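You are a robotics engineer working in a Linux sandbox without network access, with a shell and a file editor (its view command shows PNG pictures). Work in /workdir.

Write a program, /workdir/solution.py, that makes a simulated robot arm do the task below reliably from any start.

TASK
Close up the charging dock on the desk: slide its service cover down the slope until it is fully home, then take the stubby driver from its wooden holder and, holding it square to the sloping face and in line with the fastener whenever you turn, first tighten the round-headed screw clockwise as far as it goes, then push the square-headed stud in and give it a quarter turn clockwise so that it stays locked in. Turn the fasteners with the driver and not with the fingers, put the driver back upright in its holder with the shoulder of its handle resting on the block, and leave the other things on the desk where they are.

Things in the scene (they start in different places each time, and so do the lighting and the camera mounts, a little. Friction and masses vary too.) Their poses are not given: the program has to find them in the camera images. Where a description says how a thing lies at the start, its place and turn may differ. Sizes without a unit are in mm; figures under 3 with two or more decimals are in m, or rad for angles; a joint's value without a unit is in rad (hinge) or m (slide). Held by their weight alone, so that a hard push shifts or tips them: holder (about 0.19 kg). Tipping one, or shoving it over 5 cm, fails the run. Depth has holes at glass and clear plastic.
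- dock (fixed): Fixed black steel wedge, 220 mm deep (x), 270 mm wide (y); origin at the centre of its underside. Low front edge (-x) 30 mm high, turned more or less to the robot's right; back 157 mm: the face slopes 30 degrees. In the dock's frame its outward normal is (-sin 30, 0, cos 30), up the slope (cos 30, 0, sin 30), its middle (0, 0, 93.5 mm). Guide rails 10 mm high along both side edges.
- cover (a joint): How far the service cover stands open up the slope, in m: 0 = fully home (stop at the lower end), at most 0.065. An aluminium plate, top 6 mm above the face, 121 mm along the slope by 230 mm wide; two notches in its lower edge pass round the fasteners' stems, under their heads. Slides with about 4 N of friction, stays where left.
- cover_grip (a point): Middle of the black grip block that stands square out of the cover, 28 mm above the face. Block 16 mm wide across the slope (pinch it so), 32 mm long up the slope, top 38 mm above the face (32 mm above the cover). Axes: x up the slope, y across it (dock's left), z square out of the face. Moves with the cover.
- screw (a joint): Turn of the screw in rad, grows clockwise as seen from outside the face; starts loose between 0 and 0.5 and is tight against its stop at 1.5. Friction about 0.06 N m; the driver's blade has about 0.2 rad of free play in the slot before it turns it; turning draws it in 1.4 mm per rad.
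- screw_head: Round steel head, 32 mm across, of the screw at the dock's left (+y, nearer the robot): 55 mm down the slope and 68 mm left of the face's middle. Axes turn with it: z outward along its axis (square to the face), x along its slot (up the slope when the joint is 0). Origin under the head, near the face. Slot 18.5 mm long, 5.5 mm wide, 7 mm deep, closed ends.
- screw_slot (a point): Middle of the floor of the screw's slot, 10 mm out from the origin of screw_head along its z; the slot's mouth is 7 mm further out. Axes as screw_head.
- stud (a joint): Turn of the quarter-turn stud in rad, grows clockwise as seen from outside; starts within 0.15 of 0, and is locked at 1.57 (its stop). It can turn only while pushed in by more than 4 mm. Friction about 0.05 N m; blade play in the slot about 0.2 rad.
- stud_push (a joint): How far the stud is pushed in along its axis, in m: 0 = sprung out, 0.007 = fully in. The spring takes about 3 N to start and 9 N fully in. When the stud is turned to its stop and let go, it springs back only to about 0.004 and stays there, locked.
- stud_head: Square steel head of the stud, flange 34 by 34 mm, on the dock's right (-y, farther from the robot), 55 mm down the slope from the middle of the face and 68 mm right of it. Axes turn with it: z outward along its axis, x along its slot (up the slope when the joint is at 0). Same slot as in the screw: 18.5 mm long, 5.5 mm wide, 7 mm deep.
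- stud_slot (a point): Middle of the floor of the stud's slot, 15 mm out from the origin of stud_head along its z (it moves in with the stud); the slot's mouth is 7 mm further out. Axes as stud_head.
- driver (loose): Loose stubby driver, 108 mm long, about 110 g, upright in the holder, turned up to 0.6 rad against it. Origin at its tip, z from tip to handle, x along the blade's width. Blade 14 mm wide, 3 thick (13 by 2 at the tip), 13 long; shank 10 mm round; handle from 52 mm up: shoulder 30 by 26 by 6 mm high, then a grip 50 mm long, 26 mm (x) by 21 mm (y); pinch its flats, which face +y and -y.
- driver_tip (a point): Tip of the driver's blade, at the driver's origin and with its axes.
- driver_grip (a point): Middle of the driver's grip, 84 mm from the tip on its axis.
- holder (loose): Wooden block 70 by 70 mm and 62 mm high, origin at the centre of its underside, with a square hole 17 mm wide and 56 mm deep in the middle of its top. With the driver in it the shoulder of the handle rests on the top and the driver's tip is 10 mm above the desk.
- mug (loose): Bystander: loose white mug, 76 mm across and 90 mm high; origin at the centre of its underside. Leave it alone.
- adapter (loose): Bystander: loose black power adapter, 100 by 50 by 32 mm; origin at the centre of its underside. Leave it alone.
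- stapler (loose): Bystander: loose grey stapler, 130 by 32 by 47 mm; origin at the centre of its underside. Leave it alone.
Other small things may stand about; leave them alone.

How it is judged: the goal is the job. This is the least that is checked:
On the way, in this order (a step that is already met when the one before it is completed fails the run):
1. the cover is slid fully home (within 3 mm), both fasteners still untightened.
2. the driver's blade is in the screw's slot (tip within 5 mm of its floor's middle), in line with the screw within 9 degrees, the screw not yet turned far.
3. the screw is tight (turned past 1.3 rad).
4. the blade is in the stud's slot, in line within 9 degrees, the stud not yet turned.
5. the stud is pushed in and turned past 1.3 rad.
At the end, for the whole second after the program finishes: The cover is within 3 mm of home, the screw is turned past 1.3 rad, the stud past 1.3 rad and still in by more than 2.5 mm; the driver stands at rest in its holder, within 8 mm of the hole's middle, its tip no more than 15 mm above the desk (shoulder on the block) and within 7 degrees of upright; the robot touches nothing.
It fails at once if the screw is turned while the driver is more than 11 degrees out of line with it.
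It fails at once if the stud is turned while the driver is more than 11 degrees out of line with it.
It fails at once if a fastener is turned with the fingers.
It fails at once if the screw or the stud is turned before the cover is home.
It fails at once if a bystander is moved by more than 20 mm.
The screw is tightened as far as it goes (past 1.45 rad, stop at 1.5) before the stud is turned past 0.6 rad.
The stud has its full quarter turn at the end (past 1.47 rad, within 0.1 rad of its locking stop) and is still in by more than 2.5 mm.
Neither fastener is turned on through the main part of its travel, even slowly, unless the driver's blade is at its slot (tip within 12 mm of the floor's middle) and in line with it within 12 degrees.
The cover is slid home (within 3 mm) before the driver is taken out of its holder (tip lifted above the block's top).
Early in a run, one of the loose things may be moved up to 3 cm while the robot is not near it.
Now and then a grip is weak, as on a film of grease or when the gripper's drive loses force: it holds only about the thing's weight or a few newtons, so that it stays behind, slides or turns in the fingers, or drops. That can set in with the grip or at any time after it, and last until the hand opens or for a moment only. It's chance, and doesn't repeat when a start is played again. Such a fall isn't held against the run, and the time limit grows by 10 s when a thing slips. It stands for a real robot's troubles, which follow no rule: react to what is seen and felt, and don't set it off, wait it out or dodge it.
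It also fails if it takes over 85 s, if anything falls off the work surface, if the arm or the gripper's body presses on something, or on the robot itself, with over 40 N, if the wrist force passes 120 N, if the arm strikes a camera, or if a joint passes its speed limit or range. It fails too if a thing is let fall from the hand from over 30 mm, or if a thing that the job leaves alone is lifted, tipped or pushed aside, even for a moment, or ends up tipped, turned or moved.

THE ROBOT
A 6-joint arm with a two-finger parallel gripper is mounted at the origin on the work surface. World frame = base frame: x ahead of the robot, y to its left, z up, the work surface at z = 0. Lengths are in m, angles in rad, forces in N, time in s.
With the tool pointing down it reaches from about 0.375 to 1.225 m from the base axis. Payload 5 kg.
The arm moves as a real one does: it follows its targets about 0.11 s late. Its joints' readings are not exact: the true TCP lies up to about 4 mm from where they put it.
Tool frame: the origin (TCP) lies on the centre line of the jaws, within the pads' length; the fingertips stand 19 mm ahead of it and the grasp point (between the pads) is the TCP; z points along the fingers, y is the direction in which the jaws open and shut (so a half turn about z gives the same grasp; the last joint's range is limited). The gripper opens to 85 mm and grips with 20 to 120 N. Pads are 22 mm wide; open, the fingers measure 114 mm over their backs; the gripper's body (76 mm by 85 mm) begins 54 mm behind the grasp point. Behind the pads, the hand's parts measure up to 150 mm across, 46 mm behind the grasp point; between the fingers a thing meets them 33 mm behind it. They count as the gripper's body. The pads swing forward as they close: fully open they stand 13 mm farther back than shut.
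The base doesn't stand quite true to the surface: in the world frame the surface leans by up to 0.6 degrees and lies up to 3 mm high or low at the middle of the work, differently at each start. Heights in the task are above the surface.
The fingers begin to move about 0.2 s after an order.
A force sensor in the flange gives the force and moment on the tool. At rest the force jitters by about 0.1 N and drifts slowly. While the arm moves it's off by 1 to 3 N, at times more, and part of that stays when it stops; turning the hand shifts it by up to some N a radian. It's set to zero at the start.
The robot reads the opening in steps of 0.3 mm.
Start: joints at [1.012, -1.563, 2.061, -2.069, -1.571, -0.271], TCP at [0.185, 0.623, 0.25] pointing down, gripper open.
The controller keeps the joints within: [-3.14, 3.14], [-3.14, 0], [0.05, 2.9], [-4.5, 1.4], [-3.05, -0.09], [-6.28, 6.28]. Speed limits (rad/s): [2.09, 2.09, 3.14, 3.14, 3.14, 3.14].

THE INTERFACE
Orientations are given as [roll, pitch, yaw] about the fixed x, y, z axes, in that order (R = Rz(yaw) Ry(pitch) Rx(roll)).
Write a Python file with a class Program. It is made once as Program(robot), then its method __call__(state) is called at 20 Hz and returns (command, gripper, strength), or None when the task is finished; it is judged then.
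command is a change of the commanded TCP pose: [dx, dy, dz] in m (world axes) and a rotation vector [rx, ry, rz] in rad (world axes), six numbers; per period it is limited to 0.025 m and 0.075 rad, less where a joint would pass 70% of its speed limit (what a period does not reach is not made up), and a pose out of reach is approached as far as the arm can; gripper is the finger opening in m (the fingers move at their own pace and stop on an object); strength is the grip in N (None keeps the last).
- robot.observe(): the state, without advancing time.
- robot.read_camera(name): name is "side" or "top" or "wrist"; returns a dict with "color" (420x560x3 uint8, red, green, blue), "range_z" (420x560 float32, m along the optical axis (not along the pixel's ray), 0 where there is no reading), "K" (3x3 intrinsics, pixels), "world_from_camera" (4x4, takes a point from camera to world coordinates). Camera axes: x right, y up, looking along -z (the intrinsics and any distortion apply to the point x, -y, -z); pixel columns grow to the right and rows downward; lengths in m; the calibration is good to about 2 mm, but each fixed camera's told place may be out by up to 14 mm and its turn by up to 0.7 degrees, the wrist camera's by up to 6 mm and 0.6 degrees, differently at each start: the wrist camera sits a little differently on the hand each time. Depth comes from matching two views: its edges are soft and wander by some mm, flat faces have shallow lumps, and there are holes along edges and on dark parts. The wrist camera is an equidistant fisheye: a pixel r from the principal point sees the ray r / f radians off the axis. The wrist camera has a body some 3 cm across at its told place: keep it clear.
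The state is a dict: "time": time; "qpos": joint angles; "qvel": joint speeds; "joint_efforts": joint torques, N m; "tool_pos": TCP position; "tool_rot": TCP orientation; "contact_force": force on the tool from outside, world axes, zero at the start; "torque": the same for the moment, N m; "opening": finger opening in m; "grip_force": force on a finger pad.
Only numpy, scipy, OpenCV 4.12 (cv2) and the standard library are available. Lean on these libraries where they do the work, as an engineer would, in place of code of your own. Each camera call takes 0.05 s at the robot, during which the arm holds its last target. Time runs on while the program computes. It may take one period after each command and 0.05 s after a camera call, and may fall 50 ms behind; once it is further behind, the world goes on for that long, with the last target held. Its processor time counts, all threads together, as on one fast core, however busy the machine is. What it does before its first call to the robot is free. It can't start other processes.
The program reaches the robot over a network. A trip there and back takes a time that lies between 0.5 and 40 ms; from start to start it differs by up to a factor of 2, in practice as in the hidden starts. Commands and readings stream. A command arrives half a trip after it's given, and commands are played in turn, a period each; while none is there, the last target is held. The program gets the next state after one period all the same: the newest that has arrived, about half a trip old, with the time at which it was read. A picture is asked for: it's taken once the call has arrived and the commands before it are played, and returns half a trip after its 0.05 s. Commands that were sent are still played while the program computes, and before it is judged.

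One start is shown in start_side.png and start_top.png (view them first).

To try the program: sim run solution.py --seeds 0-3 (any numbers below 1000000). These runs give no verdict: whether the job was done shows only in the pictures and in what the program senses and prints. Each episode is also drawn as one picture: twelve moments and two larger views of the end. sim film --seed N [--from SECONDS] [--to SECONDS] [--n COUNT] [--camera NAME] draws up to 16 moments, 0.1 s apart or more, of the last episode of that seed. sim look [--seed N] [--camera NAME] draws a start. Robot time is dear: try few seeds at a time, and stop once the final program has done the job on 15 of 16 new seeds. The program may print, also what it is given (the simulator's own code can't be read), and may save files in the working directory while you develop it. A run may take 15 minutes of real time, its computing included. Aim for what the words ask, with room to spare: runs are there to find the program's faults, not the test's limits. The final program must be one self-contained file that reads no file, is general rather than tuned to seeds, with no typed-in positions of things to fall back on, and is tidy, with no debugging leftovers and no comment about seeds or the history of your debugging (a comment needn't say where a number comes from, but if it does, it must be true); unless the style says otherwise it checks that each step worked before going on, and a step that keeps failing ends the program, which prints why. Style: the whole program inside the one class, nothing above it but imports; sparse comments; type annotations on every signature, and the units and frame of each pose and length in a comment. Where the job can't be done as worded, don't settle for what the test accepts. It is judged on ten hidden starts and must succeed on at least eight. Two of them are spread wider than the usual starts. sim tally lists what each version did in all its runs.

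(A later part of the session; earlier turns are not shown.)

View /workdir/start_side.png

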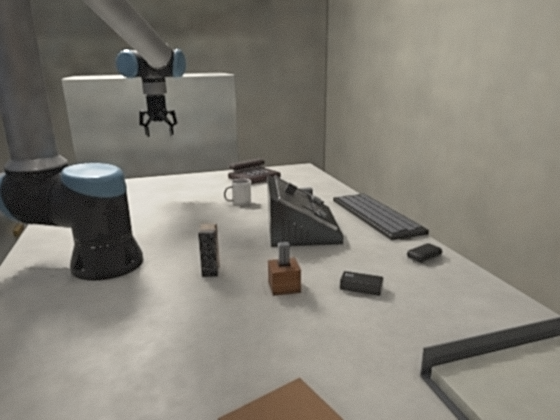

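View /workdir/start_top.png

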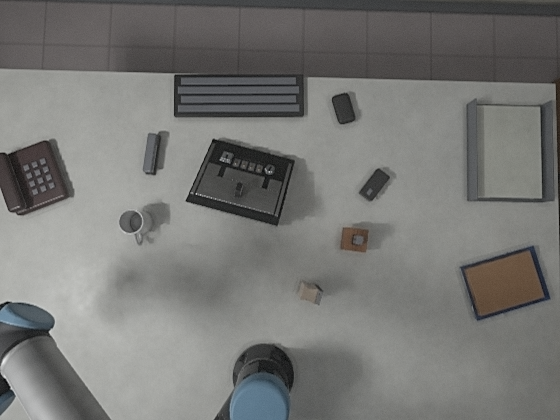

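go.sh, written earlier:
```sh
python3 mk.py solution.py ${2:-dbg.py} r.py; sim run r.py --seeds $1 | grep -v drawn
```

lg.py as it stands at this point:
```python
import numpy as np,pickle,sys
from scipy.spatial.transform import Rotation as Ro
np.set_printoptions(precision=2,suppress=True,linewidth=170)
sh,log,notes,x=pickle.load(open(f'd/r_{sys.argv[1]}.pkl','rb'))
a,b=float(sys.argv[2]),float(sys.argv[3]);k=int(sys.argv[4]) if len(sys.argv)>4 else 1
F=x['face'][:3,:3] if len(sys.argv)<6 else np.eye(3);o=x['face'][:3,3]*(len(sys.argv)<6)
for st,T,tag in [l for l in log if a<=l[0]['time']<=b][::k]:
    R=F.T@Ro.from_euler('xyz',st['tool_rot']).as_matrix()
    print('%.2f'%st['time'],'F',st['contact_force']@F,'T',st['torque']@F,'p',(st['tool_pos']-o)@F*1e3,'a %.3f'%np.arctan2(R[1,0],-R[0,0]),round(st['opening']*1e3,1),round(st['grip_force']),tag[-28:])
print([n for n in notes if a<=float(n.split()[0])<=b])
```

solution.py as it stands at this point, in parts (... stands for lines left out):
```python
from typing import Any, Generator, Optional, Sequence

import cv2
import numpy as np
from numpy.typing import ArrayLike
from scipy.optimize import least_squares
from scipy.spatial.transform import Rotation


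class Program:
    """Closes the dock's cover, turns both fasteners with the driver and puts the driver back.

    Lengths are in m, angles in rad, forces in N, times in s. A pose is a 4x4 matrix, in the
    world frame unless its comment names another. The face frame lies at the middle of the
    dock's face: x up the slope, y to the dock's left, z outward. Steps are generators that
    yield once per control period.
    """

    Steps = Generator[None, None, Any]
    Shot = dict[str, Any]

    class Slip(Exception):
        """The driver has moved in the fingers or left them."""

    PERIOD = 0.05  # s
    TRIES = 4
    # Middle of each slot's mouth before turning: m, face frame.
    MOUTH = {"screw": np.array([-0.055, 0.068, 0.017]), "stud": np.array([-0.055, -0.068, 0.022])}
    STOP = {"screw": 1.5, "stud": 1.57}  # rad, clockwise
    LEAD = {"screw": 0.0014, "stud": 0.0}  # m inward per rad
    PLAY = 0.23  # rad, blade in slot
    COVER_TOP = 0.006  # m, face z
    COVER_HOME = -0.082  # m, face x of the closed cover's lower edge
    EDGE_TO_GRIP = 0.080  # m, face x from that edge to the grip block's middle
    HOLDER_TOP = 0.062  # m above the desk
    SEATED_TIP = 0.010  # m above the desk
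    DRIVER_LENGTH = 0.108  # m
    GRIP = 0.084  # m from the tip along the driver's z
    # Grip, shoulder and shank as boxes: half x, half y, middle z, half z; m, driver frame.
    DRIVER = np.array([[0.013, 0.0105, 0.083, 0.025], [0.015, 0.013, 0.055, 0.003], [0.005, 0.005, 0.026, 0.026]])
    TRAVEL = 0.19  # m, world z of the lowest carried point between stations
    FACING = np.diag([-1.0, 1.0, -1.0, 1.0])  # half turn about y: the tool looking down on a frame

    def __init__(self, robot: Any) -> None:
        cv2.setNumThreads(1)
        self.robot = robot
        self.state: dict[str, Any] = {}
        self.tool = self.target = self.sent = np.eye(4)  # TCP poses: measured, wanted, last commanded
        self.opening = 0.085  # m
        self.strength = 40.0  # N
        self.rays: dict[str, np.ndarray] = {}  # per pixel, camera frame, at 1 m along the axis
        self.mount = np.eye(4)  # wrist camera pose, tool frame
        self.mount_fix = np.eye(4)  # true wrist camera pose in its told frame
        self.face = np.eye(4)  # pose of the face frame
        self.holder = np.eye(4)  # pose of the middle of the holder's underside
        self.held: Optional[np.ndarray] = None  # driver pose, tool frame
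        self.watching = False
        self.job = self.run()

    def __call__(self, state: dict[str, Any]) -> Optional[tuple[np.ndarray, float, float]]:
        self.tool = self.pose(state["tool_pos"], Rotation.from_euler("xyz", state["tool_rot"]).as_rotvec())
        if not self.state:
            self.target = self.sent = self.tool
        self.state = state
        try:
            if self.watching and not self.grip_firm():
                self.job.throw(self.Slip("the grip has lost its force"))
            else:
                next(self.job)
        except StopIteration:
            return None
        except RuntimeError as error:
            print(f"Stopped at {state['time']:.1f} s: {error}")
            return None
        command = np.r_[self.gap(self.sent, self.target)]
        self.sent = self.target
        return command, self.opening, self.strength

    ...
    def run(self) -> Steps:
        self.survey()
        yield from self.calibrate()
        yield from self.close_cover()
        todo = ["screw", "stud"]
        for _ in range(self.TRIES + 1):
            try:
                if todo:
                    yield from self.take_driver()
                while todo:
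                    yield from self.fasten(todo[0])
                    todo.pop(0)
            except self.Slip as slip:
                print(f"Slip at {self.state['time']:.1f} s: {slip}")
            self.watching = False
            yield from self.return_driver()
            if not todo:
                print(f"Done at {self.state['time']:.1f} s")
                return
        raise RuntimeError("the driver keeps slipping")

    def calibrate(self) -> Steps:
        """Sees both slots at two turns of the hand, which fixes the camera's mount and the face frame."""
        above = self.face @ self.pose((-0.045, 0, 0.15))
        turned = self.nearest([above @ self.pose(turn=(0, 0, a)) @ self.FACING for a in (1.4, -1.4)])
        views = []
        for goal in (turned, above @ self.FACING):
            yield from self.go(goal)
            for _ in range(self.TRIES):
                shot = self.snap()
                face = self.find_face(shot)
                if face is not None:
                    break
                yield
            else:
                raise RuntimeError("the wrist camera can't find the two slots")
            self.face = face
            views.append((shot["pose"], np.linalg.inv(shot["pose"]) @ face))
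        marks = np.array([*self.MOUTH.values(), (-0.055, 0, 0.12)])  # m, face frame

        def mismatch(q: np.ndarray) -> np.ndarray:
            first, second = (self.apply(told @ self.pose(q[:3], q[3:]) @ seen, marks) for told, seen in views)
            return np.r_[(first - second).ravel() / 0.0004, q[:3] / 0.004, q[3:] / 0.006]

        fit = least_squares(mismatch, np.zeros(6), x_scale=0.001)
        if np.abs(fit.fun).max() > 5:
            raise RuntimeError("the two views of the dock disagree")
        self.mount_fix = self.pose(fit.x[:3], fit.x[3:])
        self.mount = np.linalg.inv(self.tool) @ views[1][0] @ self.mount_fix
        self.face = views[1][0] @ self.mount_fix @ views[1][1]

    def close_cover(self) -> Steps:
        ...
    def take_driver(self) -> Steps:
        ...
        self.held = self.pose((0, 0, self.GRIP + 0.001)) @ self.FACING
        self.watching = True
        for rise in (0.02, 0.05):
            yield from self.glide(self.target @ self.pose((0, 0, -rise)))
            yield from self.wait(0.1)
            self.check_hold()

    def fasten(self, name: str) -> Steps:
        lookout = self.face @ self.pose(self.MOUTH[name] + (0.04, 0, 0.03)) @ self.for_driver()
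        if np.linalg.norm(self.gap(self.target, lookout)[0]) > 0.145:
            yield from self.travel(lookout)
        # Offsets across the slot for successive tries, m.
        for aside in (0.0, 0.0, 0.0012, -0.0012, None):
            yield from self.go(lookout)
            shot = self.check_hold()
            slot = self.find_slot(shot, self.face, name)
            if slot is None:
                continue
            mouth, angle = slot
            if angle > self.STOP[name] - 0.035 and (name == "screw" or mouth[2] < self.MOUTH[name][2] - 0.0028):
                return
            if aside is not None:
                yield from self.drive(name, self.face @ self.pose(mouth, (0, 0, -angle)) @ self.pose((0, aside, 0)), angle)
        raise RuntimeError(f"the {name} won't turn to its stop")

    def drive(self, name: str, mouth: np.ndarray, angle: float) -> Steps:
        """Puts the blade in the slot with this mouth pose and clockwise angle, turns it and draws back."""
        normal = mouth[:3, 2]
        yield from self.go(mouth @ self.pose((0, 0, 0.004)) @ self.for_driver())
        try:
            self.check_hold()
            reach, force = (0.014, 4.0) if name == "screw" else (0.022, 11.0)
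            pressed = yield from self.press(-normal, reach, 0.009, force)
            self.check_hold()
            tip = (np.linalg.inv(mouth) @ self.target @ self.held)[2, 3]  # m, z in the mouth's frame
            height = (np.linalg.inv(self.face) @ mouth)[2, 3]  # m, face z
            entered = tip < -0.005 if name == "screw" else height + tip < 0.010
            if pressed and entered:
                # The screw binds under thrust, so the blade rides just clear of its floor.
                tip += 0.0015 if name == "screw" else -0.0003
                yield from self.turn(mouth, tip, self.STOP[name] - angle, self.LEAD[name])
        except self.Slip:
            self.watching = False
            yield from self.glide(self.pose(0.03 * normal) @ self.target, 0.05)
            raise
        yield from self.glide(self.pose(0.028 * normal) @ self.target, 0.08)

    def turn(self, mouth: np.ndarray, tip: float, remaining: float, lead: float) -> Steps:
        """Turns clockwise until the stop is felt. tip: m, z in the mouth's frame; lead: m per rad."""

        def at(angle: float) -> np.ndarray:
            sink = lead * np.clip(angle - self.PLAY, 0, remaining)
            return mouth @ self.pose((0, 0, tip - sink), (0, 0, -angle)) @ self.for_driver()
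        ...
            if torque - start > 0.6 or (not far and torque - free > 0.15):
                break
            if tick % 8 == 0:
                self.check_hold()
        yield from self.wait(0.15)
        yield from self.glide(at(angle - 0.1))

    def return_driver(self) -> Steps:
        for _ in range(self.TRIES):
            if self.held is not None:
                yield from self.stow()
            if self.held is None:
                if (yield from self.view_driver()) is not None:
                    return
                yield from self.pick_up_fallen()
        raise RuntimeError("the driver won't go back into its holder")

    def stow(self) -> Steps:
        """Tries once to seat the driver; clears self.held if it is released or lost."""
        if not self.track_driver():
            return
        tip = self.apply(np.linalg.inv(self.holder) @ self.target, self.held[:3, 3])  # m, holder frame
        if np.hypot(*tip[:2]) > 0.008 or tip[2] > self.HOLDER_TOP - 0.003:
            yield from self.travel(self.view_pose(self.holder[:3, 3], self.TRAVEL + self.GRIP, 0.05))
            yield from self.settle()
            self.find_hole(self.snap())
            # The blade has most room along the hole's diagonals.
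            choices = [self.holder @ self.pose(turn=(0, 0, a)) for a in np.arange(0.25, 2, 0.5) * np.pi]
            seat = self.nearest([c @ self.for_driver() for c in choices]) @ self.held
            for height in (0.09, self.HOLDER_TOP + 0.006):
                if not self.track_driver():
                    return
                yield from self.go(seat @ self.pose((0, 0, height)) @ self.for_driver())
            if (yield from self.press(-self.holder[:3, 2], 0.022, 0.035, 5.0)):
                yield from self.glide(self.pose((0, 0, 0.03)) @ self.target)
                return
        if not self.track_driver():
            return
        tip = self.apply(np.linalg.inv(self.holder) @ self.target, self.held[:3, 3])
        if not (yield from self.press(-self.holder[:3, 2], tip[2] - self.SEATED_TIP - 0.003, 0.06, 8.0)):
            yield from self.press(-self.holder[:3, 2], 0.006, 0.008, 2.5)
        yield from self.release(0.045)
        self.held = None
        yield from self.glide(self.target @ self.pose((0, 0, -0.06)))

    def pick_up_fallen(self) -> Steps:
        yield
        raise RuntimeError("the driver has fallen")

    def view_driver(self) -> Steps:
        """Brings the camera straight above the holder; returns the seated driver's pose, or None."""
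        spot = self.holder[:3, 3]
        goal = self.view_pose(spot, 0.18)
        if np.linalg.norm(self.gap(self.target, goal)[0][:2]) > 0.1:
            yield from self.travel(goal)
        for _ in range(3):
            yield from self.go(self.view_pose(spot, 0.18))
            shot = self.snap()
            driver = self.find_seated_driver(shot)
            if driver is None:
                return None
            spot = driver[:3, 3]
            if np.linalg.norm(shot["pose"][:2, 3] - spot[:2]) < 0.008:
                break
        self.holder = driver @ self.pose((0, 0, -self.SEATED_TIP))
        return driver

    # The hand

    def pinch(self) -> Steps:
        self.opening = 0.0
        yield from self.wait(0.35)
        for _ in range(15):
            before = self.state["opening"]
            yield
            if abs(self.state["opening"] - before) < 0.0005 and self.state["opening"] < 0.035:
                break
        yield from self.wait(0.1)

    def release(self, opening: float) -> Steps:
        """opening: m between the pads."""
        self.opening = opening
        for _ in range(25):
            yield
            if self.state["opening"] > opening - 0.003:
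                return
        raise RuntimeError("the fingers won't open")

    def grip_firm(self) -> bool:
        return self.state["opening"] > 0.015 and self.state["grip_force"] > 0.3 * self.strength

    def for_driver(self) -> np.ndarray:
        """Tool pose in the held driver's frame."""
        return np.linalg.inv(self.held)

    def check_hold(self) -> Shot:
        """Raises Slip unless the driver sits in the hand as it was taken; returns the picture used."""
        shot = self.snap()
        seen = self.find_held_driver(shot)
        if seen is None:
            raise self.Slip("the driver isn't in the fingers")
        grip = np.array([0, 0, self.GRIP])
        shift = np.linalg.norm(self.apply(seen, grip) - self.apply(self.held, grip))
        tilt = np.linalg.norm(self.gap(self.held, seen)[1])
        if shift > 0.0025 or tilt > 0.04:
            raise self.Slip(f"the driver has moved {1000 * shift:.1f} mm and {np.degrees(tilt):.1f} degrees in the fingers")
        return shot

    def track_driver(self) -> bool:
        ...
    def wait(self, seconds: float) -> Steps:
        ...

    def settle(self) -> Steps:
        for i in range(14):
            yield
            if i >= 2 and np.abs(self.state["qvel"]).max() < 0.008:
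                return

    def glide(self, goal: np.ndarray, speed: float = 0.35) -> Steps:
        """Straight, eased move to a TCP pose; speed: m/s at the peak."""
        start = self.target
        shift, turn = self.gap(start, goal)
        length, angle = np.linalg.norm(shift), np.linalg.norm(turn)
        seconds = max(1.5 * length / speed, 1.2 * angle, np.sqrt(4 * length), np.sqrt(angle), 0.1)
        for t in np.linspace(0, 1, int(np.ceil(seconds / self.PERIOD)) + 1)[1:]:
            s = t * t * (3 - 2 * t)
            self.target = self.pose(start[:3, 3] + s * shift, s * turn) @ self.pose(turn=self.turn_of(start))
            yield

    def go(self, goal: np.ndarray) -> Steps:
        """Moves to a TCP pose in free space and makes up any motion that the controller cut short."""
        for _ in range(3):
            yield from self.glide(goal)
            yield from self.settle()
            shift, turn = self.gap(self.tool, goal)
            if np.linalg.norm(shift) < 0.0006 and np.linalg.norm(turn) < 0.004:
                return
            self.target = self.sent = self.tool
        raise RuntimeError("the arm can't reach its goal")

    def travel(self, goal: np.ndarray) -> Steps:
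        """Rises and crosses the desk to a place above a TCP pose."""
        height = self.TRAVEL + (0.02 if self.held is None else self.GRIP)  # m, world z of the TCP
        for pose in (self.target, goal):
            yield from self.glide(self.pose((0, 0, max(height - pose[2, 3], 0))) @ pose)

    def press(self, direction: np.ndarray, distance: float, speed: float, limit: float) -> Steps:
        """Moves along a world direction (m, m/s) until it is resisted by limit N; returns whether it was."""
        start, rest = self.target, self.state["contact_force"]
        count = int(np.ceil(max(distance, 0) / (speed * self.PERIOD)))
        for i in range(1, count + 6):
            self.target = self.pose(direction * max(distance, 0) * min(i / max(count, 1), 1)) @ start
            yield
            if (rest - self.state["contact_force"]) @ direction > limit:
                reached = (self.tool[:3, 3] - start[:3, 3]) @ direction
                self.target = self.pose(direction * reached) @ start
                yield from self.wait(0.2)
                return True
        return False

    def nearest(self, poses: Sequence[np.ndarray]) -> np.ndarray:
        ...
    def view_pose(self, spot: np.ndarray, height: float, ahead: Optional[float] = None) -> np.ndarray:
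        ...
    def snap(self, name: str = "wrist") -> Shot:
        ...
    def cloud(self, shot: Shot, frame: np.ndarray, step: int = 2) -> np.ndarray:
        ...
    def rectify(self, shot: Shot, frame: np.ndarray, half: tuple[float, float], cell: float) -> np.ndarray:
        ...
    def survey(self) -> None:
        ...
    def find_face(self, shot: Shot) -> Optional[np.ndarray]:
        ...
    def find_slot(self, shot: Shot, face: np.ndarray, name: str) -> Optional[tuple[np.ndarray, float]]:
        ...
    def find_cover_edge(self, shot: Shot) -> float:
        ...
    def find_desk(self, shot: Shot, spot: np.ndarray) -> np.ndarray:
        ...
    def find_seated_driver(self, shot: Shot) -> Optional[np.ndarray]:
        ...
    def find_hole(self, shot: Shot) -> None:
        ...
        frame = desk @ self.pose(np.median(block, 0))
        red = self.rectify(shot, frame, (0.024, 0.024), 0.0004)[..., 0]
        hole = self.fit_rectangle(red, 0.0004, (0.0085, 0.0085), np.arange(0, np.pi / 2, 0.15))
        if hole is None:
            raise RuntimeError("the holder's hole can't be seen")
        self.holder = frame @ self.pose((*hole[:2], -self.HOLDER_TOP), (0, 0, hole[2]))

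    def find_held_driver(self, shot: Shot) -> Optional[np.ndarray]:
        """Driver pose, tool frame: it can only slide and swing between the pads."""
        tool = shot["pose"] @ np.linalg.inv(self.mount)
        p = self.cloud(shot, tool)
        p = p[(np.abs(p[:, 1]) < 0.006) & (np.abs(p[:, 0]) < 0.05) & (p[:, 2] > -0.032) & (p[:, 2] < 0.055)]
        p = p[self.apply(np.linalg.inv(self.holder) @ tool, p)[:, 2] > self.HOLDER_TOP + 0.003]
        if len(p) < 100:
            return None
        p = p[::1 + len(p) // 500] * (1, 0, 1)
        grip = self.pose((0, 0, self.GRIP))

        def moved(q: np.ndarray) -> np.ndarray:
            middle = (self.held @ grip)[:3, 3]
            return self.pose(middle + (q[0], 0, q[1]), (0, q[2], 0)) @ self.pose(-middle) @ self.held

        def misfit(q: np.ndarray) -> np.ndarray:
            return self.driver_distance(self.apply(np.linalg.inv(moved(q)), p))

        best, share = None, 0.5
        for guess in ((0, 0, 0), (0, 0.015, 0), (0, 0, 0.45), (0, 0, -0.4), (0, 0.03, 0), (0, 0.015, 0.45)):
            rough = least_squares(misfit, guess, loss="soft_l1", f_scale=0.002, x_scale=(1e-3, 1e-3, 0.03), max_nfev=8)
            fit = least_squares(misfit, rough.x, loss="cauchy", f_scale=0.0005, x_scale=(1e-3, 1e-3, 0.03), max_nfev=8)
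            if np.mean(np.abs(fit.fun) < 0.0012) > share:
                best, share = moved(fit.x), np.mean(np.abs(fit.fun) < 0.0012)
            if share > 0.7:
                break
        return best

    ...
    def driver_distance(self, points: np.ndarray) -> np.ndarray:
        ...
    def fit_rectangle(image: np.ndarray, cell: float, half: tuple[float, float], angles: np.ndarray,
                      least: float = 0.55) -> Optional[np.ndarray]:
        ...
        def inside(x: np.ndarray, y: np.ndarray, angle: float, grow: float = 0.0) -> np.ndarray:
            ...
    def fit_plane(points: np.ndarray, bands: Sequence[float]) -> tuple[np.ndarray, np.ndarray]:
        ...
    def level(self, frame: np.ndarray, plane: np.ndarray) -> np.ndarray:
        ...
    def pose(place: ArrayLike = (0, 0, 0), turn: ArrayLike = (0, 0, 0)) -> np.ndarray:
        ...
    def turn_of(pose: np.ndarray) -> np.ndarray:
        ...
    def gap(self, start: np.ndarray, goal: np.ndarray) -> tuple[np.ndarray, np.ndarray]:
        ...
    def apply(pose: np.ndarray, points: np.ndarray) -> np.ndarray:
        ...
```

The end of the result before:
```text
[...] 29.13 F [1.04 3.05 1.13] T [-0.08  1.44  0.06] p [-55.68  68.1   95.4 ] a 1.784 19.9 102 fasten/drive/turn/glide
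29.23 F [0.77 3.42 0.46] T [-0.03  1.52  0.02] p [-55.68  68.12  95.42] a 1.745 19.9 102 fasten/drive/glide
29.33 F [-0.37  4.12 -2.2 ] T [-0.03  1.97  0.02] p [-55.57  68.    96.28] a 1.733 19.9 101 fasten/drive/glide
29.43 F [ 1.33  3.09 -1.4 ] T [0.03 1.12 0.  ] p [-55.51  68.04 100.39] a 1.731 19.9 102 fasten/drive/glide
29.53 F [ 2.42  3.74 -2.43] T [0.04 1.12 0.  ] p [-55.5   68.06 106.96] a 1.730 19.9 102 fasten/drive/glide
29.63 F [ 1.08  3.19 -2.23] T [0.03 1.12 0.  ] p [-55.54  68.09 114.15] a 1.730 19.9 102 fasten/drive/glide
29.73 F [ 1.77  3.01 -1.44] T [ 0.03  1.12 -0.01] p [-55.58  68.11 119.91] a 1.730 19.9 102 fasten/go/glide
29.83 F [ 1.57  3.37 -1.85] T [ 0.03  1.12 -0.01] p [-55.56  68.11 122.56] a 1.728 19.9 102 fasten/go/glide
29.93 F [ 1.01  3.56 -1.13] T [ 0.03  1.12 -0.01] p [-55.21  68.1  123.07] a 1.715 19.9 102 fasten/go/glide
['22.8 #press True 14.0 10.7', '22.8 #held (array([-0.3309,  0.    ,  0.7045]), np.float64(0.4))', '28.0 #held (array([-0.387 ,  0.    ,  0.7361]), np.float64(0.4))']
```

```bash
cd /workdir; python3 - <<'E'
import re
s=open('solution.py').read()
def rep(a,b):
    global s
    assert s.count(a)==1,(s.count(a),a)
    s=s.replace(a,b)
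def fn(name,new):
    global s
    m=re.search(r'    def %s\(.*?(?=\n    (?:def |# [A-Z][\w ]*\n\n|@static))'%name,s,re.S)
    s=s[:m.start()]+new.lstrip('\n')+s[m.end():]
rep('''    PLAY = 0.23  # rad, blade in slot
''','''    PLAY = 0.23  # rad, blade in slot
    STIFFNESS = 2.3  # N m per rad that the blade winds up beyond its play
''')
rep('''    TRAVEL = 0.19''','''    # Fingers, linkage, body and wrist as boxes with some margin: half x, half y, middle z, half z; m, tool frame.
    HAND = np.array([[0.011, 0.038, 0.0, 0.019], [0.02, 0.07, -0.045, 0.015], [0.04, 0.046, -0.105, 0.051],
                     [0.07, 0.07, -0.24, 0.08]])
    TRAVEL = 0.19''')
rep('''        self.watching = False
        self.job''','''        self.last_held = np.zeros(3)  # m, world: the TCP when the driver was last between the pads
        self.watching = False  # whether a slip interrupts the present step
        self.faltered = False
        self.peak = {"screw": 0.0, "stud": 0.0}  # N m, most that each has been given
        self.job''')
rep('''        try:
            if self.watching and not self.grip_firm():
                self.job.throw(self.Slip("the grip has lost its force"))
            else:
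                next(self.job)
''','''        if self.held is not None and state["opening"] > 0.015:
            self.last_held = self.tool[:3, 3]
        firm = 0.017 < state["opening"] < 0.023 and state["grip_force"] > 0.4 * self.strength
        self.faltered = self.watching and (self.faltered or not firm)
        try:
            next(self.job)
''')
rep('''            self.watching = False
            yield from self.return_driver()''','''            self.watching = self.faltered = False
            yield from self.return_driver()''')
fn('grip_firm','')
s=s.replace('\n\n\n    def for_driver','\n\n    def for_driver')
rep('''        shot = self.snap()
        seen = self.find_held_driver(shot)
''','''        self.check_force()
        shot = self.snap()
        seen = self.find_held_driver(shot)
''')
rep('''    def check_hold(''','''    def check_force(self) -> None:
        if self.faltered:
            raise self.Slip("the grip has given way")

    def check_hold(''')
fn('fasten','''
    def fasten(self, name: str) -> Steps:
        # Mouth pose raised and shifted so that the driver doesn't hide the slot.
        aloof = self.pose((0.04, 0, 0.03)) @ self.for_driver()
        lookout = self.face @ self.pose(self.MOUTH[name]) @ aloof
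        if np.linalg.norm(self.gap(self.target, lookout)[0]) > 0.145:
            yield from self.travel(lookout)
        for aside in (0.0, 0.0, 0.0012, -0.0012, None):  # m across the slot
            yield from self.go(lookout)
            slot = self.find_slot(self.check_hold(), self.face, name)
            if slot is None:
                continue
            mouth, angle = slot
            if angle > self.STOP[name] - 0.035 and (name == "screw" or mouth[2] < self.MOUTH[name][2] - 0.0028):
                return
            if aside is not None:
                yield from self.drive(name, self.face @ self.pose(mouth, (0, 0, -angle)) @ self.pose((0, aside, 0)), angle)
                if name == "stud":
                    lookout = self.face @ self.pose(self.MOUTH[name], (0, 0, -self.STOP[name])) @ aloof
        raise RuntimeError(f"the {name} won't turn to its stop")
''')
fn('drive','''
    def drive(self, name: str, mouth: np.ndarray, angle: float) -> Steps:
        """Puts the blade in the slot with this mouth pose and clockwise angle, turns it and draws back."""
        normal = mouth[:3, 2]
        yield from self.go(mouth @ self.pose((0, 0, 0.003)) @ self.for_driver())
        rest = self.state["torque"] @ normal  # N m
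        try:
            self.check_hold()
            reach, force = (0.013, 4.0) if name == "screw" else (0.021, 11.0)  # m, N
            pressed = yield from self.press(-normal, reach, 0.01, force)
            self.check_hold()
            tip = (np.linalg.inv(mouth) @ self.target @ self.held)[2, 3]  # m, z in the mouth's frame
            height = (np.linalg.inv(self.face) @ mouth)[2, 3] + tip  # m, face z
            if pressed and (tip < -0.005 if name == "screw" else height < 0.010):
                yield from self.turn(name, mouth, tip + (0.0005 if name == "screw" else -0.0003), angle, rest)
        except self.Slip:
            self.watching = self.faltered = False
            yield from self.withdraw(normal, rest)
            raise
        self.watching = False
        yield from self.withdraw(normal, rest)
        self.watching = True
''')
fn('turn','''
    def turn(self, name: str, mouth: np.ndarray, tip: float, angle: float, rest: float) -> Steps:
        """Turns on from angle until the stop is felt. tip: m, z in the mouth's frame; rest: N m read unloaded.

        The screw's resistance grows all the way in, so the stop is told by a steep rise, not by a level.
        """
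        remaining = self.STOP[name] - angle
        least = self.peak[name] + 0.1  # N m
        asked, angles, torques = 0.0, [], []
        while asked < remaining + self.PLAY + 0.7:
            self.check_force()
            axes = np.linalg.inv(mouth) @ self.tool @ self.held
            hand = asked + np.angle(complex(axes[0, 0], -axes[1, 0]) * np.exp(-1j * asked))
            torque = self.state["torque"] @ mouth[:3, 2] - rest
            angles.append(max([hand, *angles[-1:]]))
            torques.append(torque)
            self.peak[name] = max(self.peak[name], torque) if name == "screw" else 0.0
            turned = np.clip(hand - self.PLAY - max(torque, 0) / self.STIFFNESS, 0, remaining)
            rise = torque - np.interp(hand - 0.09, angles, torques)
            if torque > 1.6 or (turned > remaining - 0.15 and rise > 0.125 and (torque > least or name == "stud")):
                return
            asked += self.PERIOD * (min(0.2 * len(angles), 0.9) if turned < remaining - 0.25 else 0.3)
            self.target = mouth @ self.pose((0, 0, tip - self.LEAD[name] * turned), (0, 0, -asked)) @ self.for_driver()
            yield
            if len(angles) % 8 == 0 and turned < remaining - 0.15:
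                self.check_hold()

    def withdraw(self, normal: np.ndarray, rest: float) -> Steps:
        """Unwinds the blade and lifts it along the world normal; rest: N m read unloaded."""
        wound = np.clip((self.state["torque"] @ normal - rest) / self.STIFFNESS, 0, 0.65)  # rad
        ahead = -self.gap(self.tool, self.target)[1] @ normal  # rad
        tip = (self.target @ self.held)[:3, 3]
        self.target = self.pose(tip, normal * min(ahead, 0.06)) @ self.pose(-tip) @ self.target
        yield
        yield from self.glide(self.pose(tip, normal * (wound + 0.03)) @ self.pose(-tip) @ self.target)
        yield from self.glide(self.pose(0.028 * normal) @ self.target, 0.07)
''')
fn('return_driver','''
    def return_driver(self) -> Steps:
        for _ in range(self.TRIES + 1):
            if self.held is not None:
                yield from self.stow()
            if self.held is None:
                near = np.linalg.norm(self.last_held[:2] - self.holder[:2, 3]) < 0.07
                if near and (yield from self.view_driver()) is not None:
                    return
                yield from self.pick_up_fallen()
        raise RuntimeError("the driver won't go back into its holder")
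''')
fn('stow','''
    def stow(self) -> Steps:
        """Tries once to seat the driver; clears self.held if it is let go or lost."""

        def tip() -> np.ndarray:  # m, holder frame
            return self.apply(np.linalg.inv(self.holder) @ self.tool, self.held[:3, 3])

        def entered() -> bool:
            return np.hypot(*tip()[:2]) < 0.008 and tip()[2] < self.HOLDER_TOP - 0.005

        yield from self.wait(0.15)
        if not self.track_driver():
            return
        down = -self.holder[:3, 2]
        if not entered():
            yield from self.travel(self.view_pose(self.holder[:3, 3], self.TRAVEL + self.GRIP, 0.05))
            yield from self.settle()
            shot = self.snap()
            self.find_hole(shot)
            if not self.track_driver():
                return
            # The blade has most room along the hole's diagonals.
            seats = [self.holder @ self.pose((0, 0, self.SEATED_TIP), (0, 0, a)) @ self.for_driver()
                     for a in np.arange(0.25, 2, 0.5) * np.pi]
            relief = self.relief(shot, self.holder[:3, 3])
            seat = self.nearest([s for s in seats if self.has_room(s, relief)] or seats) @ self.held
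            over = seat @ self.pose((0, 0, self.HOLDER_TOP - self.SEATED_TIP + 0.008))
            if np.linalg.norm(self.gap(self.target, over @ self.for_driver())[1]) > 0.9:
                yield from self.travel(over @ self.for_driver())
            yield from self.go(over @ self.pose((0, 0, 0.02)) @ self.for_driver())
            if not self.track_driver():
                return
            yield from self.go(over @ self.for_driver())
            yield from self.press(down, 0.024, 0.04, 5.0)
            if not self.track_driver():
                return
        if entered():
            if not (yield from self.press(down, tip()[2] - self.SEATED_TIP - 0.003, 0.07, 8.0)):
                yield from self.press(down, 0.006, 0.01, 2.5)
            if not self.track_driver():
                return
            if tip()[2] < self.SEATED_TIP + 0.008:
                yield from self.release(0.045)
                self.held = None
        yield from self.glide(self.pose(-0.07 * down) @ self.target)
''')
fn('pick_up_fallen','''
    def pick_up_fallen(self) -> Steps:
        """Finds the driver where it lies and pinches its handle aslant, so that it can be stood up again."""
        yield from self.release(0.085)
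        foot = self.apply(self.face, np.array([-0.19, 0, 0]))  # m, world: where a thing slides off the dock
        for spot in (self.last_held, foot, self.holder[:3, 3]):
            for _ in range(2):
                yield from self.travel(self.view_pose(spot, 0.23, 0.05))
                yield from self.settle()
                shot = self.snap()
                driver = self.find_fallen_driver(shot, spot)
                if driver is None:
                    break
                spot = self.apply(driver, np.array([0, 0, self.GRIP]))
                if np.linalg.norm(spot[:2] - shot["pose"][:2, 3]) < 0.11:
                    break
            if driver is not None:
                break
        else:
            raise RuntimeError("the driver has fallen and can't be found")
        relief = self.relief(shot, spot, driver)
        options = []
        for side, slant, shy in product(np.arange(4) * np.pi / 2, (0, 0.4, 0.8, 1.05), np.arange(0, 0.017, 0.002)):
            inside = self.pose((shy, 0, 0), (0, -slant, 0))  # tool pose; frame at the handle's middle, z to the tip
            grasp = driver @ self.pose((0, 0, self.GRIP), (0, 0, side)) @ self.FACING @ inside
            lean = np.arccos(np.clip(-grasp[2, 2], -1, 1))
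            if lean < 1.15 and abs(grasp[2, 1]) < 0.65 and self.has_room(grasp, relief):
                options.append((max(lean, slant) + 20 * shy, grasp, inside))
        if not options:
            raise RuntimeError("the driver has fallen where the hand can't get at it")
        _, grasp, inside = min(options, key=lambda option: option[0])
        up = np.array([0, 0, 1]) - grasp[2, 1] * grasp[:3, 1]
        up /= np.linalg.norm(up)
        self.opening, self.strength = 0.045, 100.0
        yield from self.travel(self.pose(0.05 * up) @ grasp)
        yield from self.go(self.pose(0.05 * up) @ grasp)
        yield from self.press(-up, 0.05, 0.05, 8.0)
        yield from self.pinch()
        across = np.pi / 2 if self.state["opening"] > 0.0225 else 0.0
        self.held = np.linalg.inv(inside) @ self.pose((0, 0, self.GRIP)) @ self.FACING @ self.pose(turn=(0, 0, across))
        yield from self.glide(self.pose(0.09 * up) @ self.target, 0.2)
''')
fn('glide','''
    def glide(self, goal: np.ndarray, speed: float = 0.35) -> Steps:
        """Straight, eased move to a TCP pose; speed: m/s. Slows to a halt if the grip falters."""
        start = self.target
        shift, turn = self.gap(start, goal)
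        count = int(np.ceil(max(np.linalg.norm(shift) / speed, np.linalg.norm(turn) / 1.3, 1e-3) / self.PERIOD))
        pace = np.convolve(np.ones(count), np.hanning(min(2 * count, 8) + 2)[1:-1])
        done, brake = 0.0, 1.0
        for step in pace / pace.sum():
            brake -= 0.2 * self.faltered
            if brake < 0.1:
                break
            done += step * brake
            self.target = self.pose(start[:3, 3] + done * shift, done * turn) @ self.pose(turn=self.turn_of(start))
            yield
        self.check_force()
''')
fn('travel','''
    def travel(self, goal: np.ndarray) -> Steps:
        """Rises and crosses the desk to a place above a TCP pose."""
        height = self.TRAVEL + (0.02 if self.held is None else self.GRIP)  # m, world z of the TCP
        start, goal = (self.pose((0, 0, max(height - pose[2, 3], 0))) @ pose for pose in (self.target, goal))
        yield from self.glide(start)
        # Go the long way round if the last joint would wind up towards its limit.
        swing = np.arctan2(goal[1, 3], goal[0, 3]) - np.arctan2(start[1, 3], start[0, 3])
        last_joint = self.state["qpos"][5] + swing - self.gap(start, goal)[1][2]
        if abs(last_joint) > 3.7:
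            yield from self.glide(start @ self.pose(turn=(0, 0, -3.1 * np.sign(last_joint))))
        yield from self.glide(goal)
''')
rep('''            yield
            if (rest - self.state["contact_force"])''','''            yield
            self.check_force()
            if (rest - self.state["contact_force"])''')
rep('''    # Seeing
''','''    def has_room(self, tool: np.ndarray, relief: Relief) -> bool:
        """Whether the hand at a TCP pose clears everything below it and leaves the arm room to fold."""
        cube = np.array(list(product(np.linspace(-1, 1, 7), repeat=3)))
        parts = [cube * box[[0, 1, 3]] + (0, 0, box[2]) for box in self.HAND] + [0.022 * cube + self.mount[:3, 3]]
        points = self.apply(tool, np.vstack(parts))
        heights, corner = relief
        i, j = np.clip((points[:, :2] - corner) / self.CELL, 0, len(heights) - 1).astype(int).T
        wrist = self.apply(tool, np.array([0, 0, -0.27]))
        return bool(np.all(points[:, 2] > heights[i, j] + 0.001) and np.hypot(*wrist[:2]) > 0.37)

    # Seeing
''')
rep('''    Shot = dict[str, Any]
''','''    Shot = dict[str, Any]
    Relief = tuple[np.ndarray, np.ndarray]  # world z (m) on a grid, and the world xy (m) of its corner
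''')
rep('''    TRIES = 4
''','''    TRIES = 4
    CELL = 0.003  # m, grid of a relief
''')
rep("from typing","from itertools import product\nfrom typing")
rep("from scipy.optimize","from scipy import ndimage\nfrom scipy.optimize")
rep("(np.abs(p[:, 0]) < 0.05) & (p[:, 2] > -0.032)","(np.abs(p[:, 0] - 0.01) < 0.055) & (p[:, 2] > -0.032)")
rep('''    def find_held_driver(''','''    def solid_cloud(self, shot: Shot) -> np.ndarray:
        """World points (m) beyond the hand, without the false ones that bridge depth edges."""
        depth = shot["range_z"]
        box = np.ones((3, 3), np.uint8)
        spread = cv2.dilate(depth, box) - cv2.erode(np.where(depth > 0, depth, 9), box)
        points = self.apply(shot["pose"], shot["points"][(depth > 0) & (spread < 0.008)])
        return points[points[:, 2] < 0.175]

    def relief(self, shot: Shot, spot: np.ndarray, driver: Optional[np.ndarray] = None) -> Relief:
        """Height map around a world spot, leaving out the driver at the given pose."""
        p = self.solid_cloud(shot)
        p = p[np.abs(p[:, :2] - spot[:2]).max(1) < 0.299]
        if driver is not None:
            near = np.flatnonzero(np.linalg.norm(p - driver[:3, 3], axis=1) < 0.12)
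            p = np.delete(p, near[self.driver_distance(self.apply(np.linalg.inv(driver), p[near])) < 0.006], 0)
        corner, size = spot[:2] - 0.3, round(0.6 / self.CELL)
        heights = np.full((size, size), np.percentile(p[:, 2], 10))
        np.maximum.at(heights, tuple(((p[:, :2] - corner) / self.CELL).astype(int).T), p[:, 2] - 0.001)
        return ndimage.grey_closing(heights, 3), corner

    def find_fallen_driver(self, shot: Shot, spot: np.ndarray) -> Optional[np.ndarray]:
        """Pose of the driver among the loose things near a world spot."""
        desk = self.find_desk(shot, spot)
        p = self.apply(np.linalg.inv(desk), self.solid_cloud(shot))
        p = p[(p[:, 2] > 0.007) & (np.abs(p[:, :2]).max(1) < 0.299)]
        x, y, z = self.apply(np.linalg.inv(self.face) @ desk, p).T
        known = (np.abs(x) < 0.15) & (np.abs(y) < 0.142) & (z < np.where(np.abs(y) > 0.115, 0.014, 0.01))
        known |= (np.hypot(x + 0.055, np.abs(y) - 0.068) < np.where(y > 0, 0.02, 0.027)) & (z < np.where(y > 0, 0.02, 0.025))
        known |= (np.abs(x - self.COVER_HOME - self.EDGE_TO_GRIP) < 0.021) & (np.abs(y) < 0.012) & (z < 0.042)
        x, y, z = self.apply(np.linalg.inv(self.holder) @ desk, p).T
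        known |= (np.hypot(x, y) < 0.052) & (np.abs(z - self.HOLDER_TOP + 0.008) < 0.012)
        p = p[~known]
        cells = tuple(((p[:, :2] + 0.3) / self.CELL).astype(int).T)
        grid = np.zeros((round(0.6 / self.CELL),) * 2, bool)
        grid[cells] = True
        labels = ndimage.label(ndimage.binary_dilation(grid))[0][cells]
        best, share = None, 0.6
        for label in np.flatnonzero(np.bincount(labels, minlength=1) > 250):
            blob = p[labels == label]
            blob = blob[::1 + len(blob) // 400]
            middle = np.median(blob, 0)
            axis = np.linalg.svd(blob - middle, full_matrices=False)[2][0]
            if not 0.045 < np.ptp(blob @ axis) < 0.17:
                continue
            for way, roll in product((axis, -axis), (0, np.pi / 2)):
                turn = Rotation.align_vectors([way, (0, 0, 1)], [(0, 0, 1), (0, 1, 0)], [np.inf, 1])[0]
                guess = self.pose(middle, turn.as_rotvec()) @ self.pose((0, -0.01, -0.074), (0, 0, roll))
                local = self.apply(np.linalg.inv(guess), blob)
                fit = least_squares(lambda q: self.driver_distance(self.apply(self.pose(q[:3], q[3:]), local)),
                                    np.zeros(6), loss="cauchy", f_scale=0.002, x_scale=[1e-3] * 3 + [0.03] * 3, max_nfev=15)
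                on = np.abs(fit.fun) < 0.002
                along = self.apply(self.pose(fit.x[:3], fit.x[3:]), local[on])[:, 2]  # m from the tip
                if on.mean() > share and np.mean(along < 0.045) > 0.03 and np.mean(along > 0.09) > 0.1:
                    best, share = desk @ guess @ np.linalg.inv(self.pose(fit.x[:3], fit.x[3:])), on.mean()
        return best

    def find_held_driver(''')
open('solution.py','w').write(s)
E
cat >> dbg.py <<'E'
    def turn(s,name,*a):
        yield from super().turn(name,*a);s.say('T%.2f'%(s.state['torque']@a[0][:3,2]-a[-1]))
    def find_fallen_driver(s,c,spot):
        o=super().find_fallen_driver(c,spot);s.say('fallen',None if o is None else (o[:3,3].round(3),o[:3,2].round(2),o[:3,1].round(2)));return o
E
cat > tl.py <<'E'
import pickle,sys
sh,log,notes,x=pickle.load(open(f'd/r_{sys.argv[1]}.pkl','rb'))
last=None
for st,T,tag in log:
    t='/'.join(w for w in tag.replace('press/press','press').replace('turn/turn','turn').split('/') if w not in('glide','wait','settle'))
    if t!=last: print('%.1f %s'%(st['time'],t),end='; ');last=t
print();print([n for n in notes if 'press' in n])
E
bash go.sh 4-7
```

```text
seed 4: ran (47.36 s, 1.01 s of it while the program computed)
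  peaks (forces smoothed over 0.04 s; joint_speed as a share of its limit): {'wrist_N': 22.59, 'joint_speed': 0.41}
  printed:
    Done at 45.7 s
    key 592_68 | 5.0 edge -34.0 | 9.5 edge -82.6 | 12.9 seated [11.8 -6.5  7.4] | 13.4 seated [12.8 -6.9  7.4] | 19.5 screw 0.246 h16.9 | 24.9 T1.16 | 28.4 screw 1.492 h15.7 | 29.4 stud 0.136 h21.7 | 35.3 T0.17 | 37.2 stud 1.560 h18.2 | 45.7 seated [ 0.1  1.  10.8]
seed 5: ran (49.58 s, 0.78 s of it while the program computed)
  peaks (forces smoothed over 0.04 s; joint_speed as a share of its limit): {'wrist_N': 23.08, 'joint_speed': 0.47}
  printed:
    Done at 48.1 s
    key 588_103 | 4.9 edge -25.1 | 9.7 edge -82.5 | 13.8 seated [ 2.3 -7.5  3.7] | 20.9 screw 0.117 h16.9 | 26.4 T1.12 | 29.9 screw 1.488 h15.3 | 30.9 stud 0.121 h21.8 | 36.7 T0.09 | 38.6 stud 1.570 h18.2 | 48.1 seated [0.1 1.  9.8]
seed 6: ran (47.25 s, 0.84 s of it while the program computed)
  peaks (forces smoothed over 0.04 s; joint_speed as a share of its limit): {'wrist_N': 24.96, 'joint_speed': 0.4}
  printed:
    Done at 45.8 s
    key 567_36 | 4.9 edge -33.3 | 9.7 edge -82.3 | 13.1 seated [-0.4  1.4 16.5] | 19.4 screw 0.053 h17.2 | 24.7 T1.25 | 28.2 screw 1.486 h15.5 | 29.3 stud 0.113 h21.5 | 35.1 T0.34 | 36.9 stud 1.562 h17.9 | 45.8 seated [0.9 0.6 9.9]
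seed 7: ran (48.68 s, 1.26 s of it while the program computed)
  peaks (forces smoothed over 0.04 s; joint_speed as a share of its limit): {'wrist_N': 25.15, 'joint_speed': 0.41}
  printed:
    Done at 47.0 s
    key 575_112 | 4.8 edge -33.7 | 9.6 edge -82.1 | 13.4 seated [ 0.9 -1.9  8.6] | 20.2 screw 0.230 h16.8 | 25.6 T1.16 | 29.1 screw 1.490 h15.1 | 30.2 stud 0.124 h21.7 | 36.0 T0.20 | 37.9 stud 1.575 h18.3 | 47.0 seated [-0.1  0.7  9.6]
4 run
```

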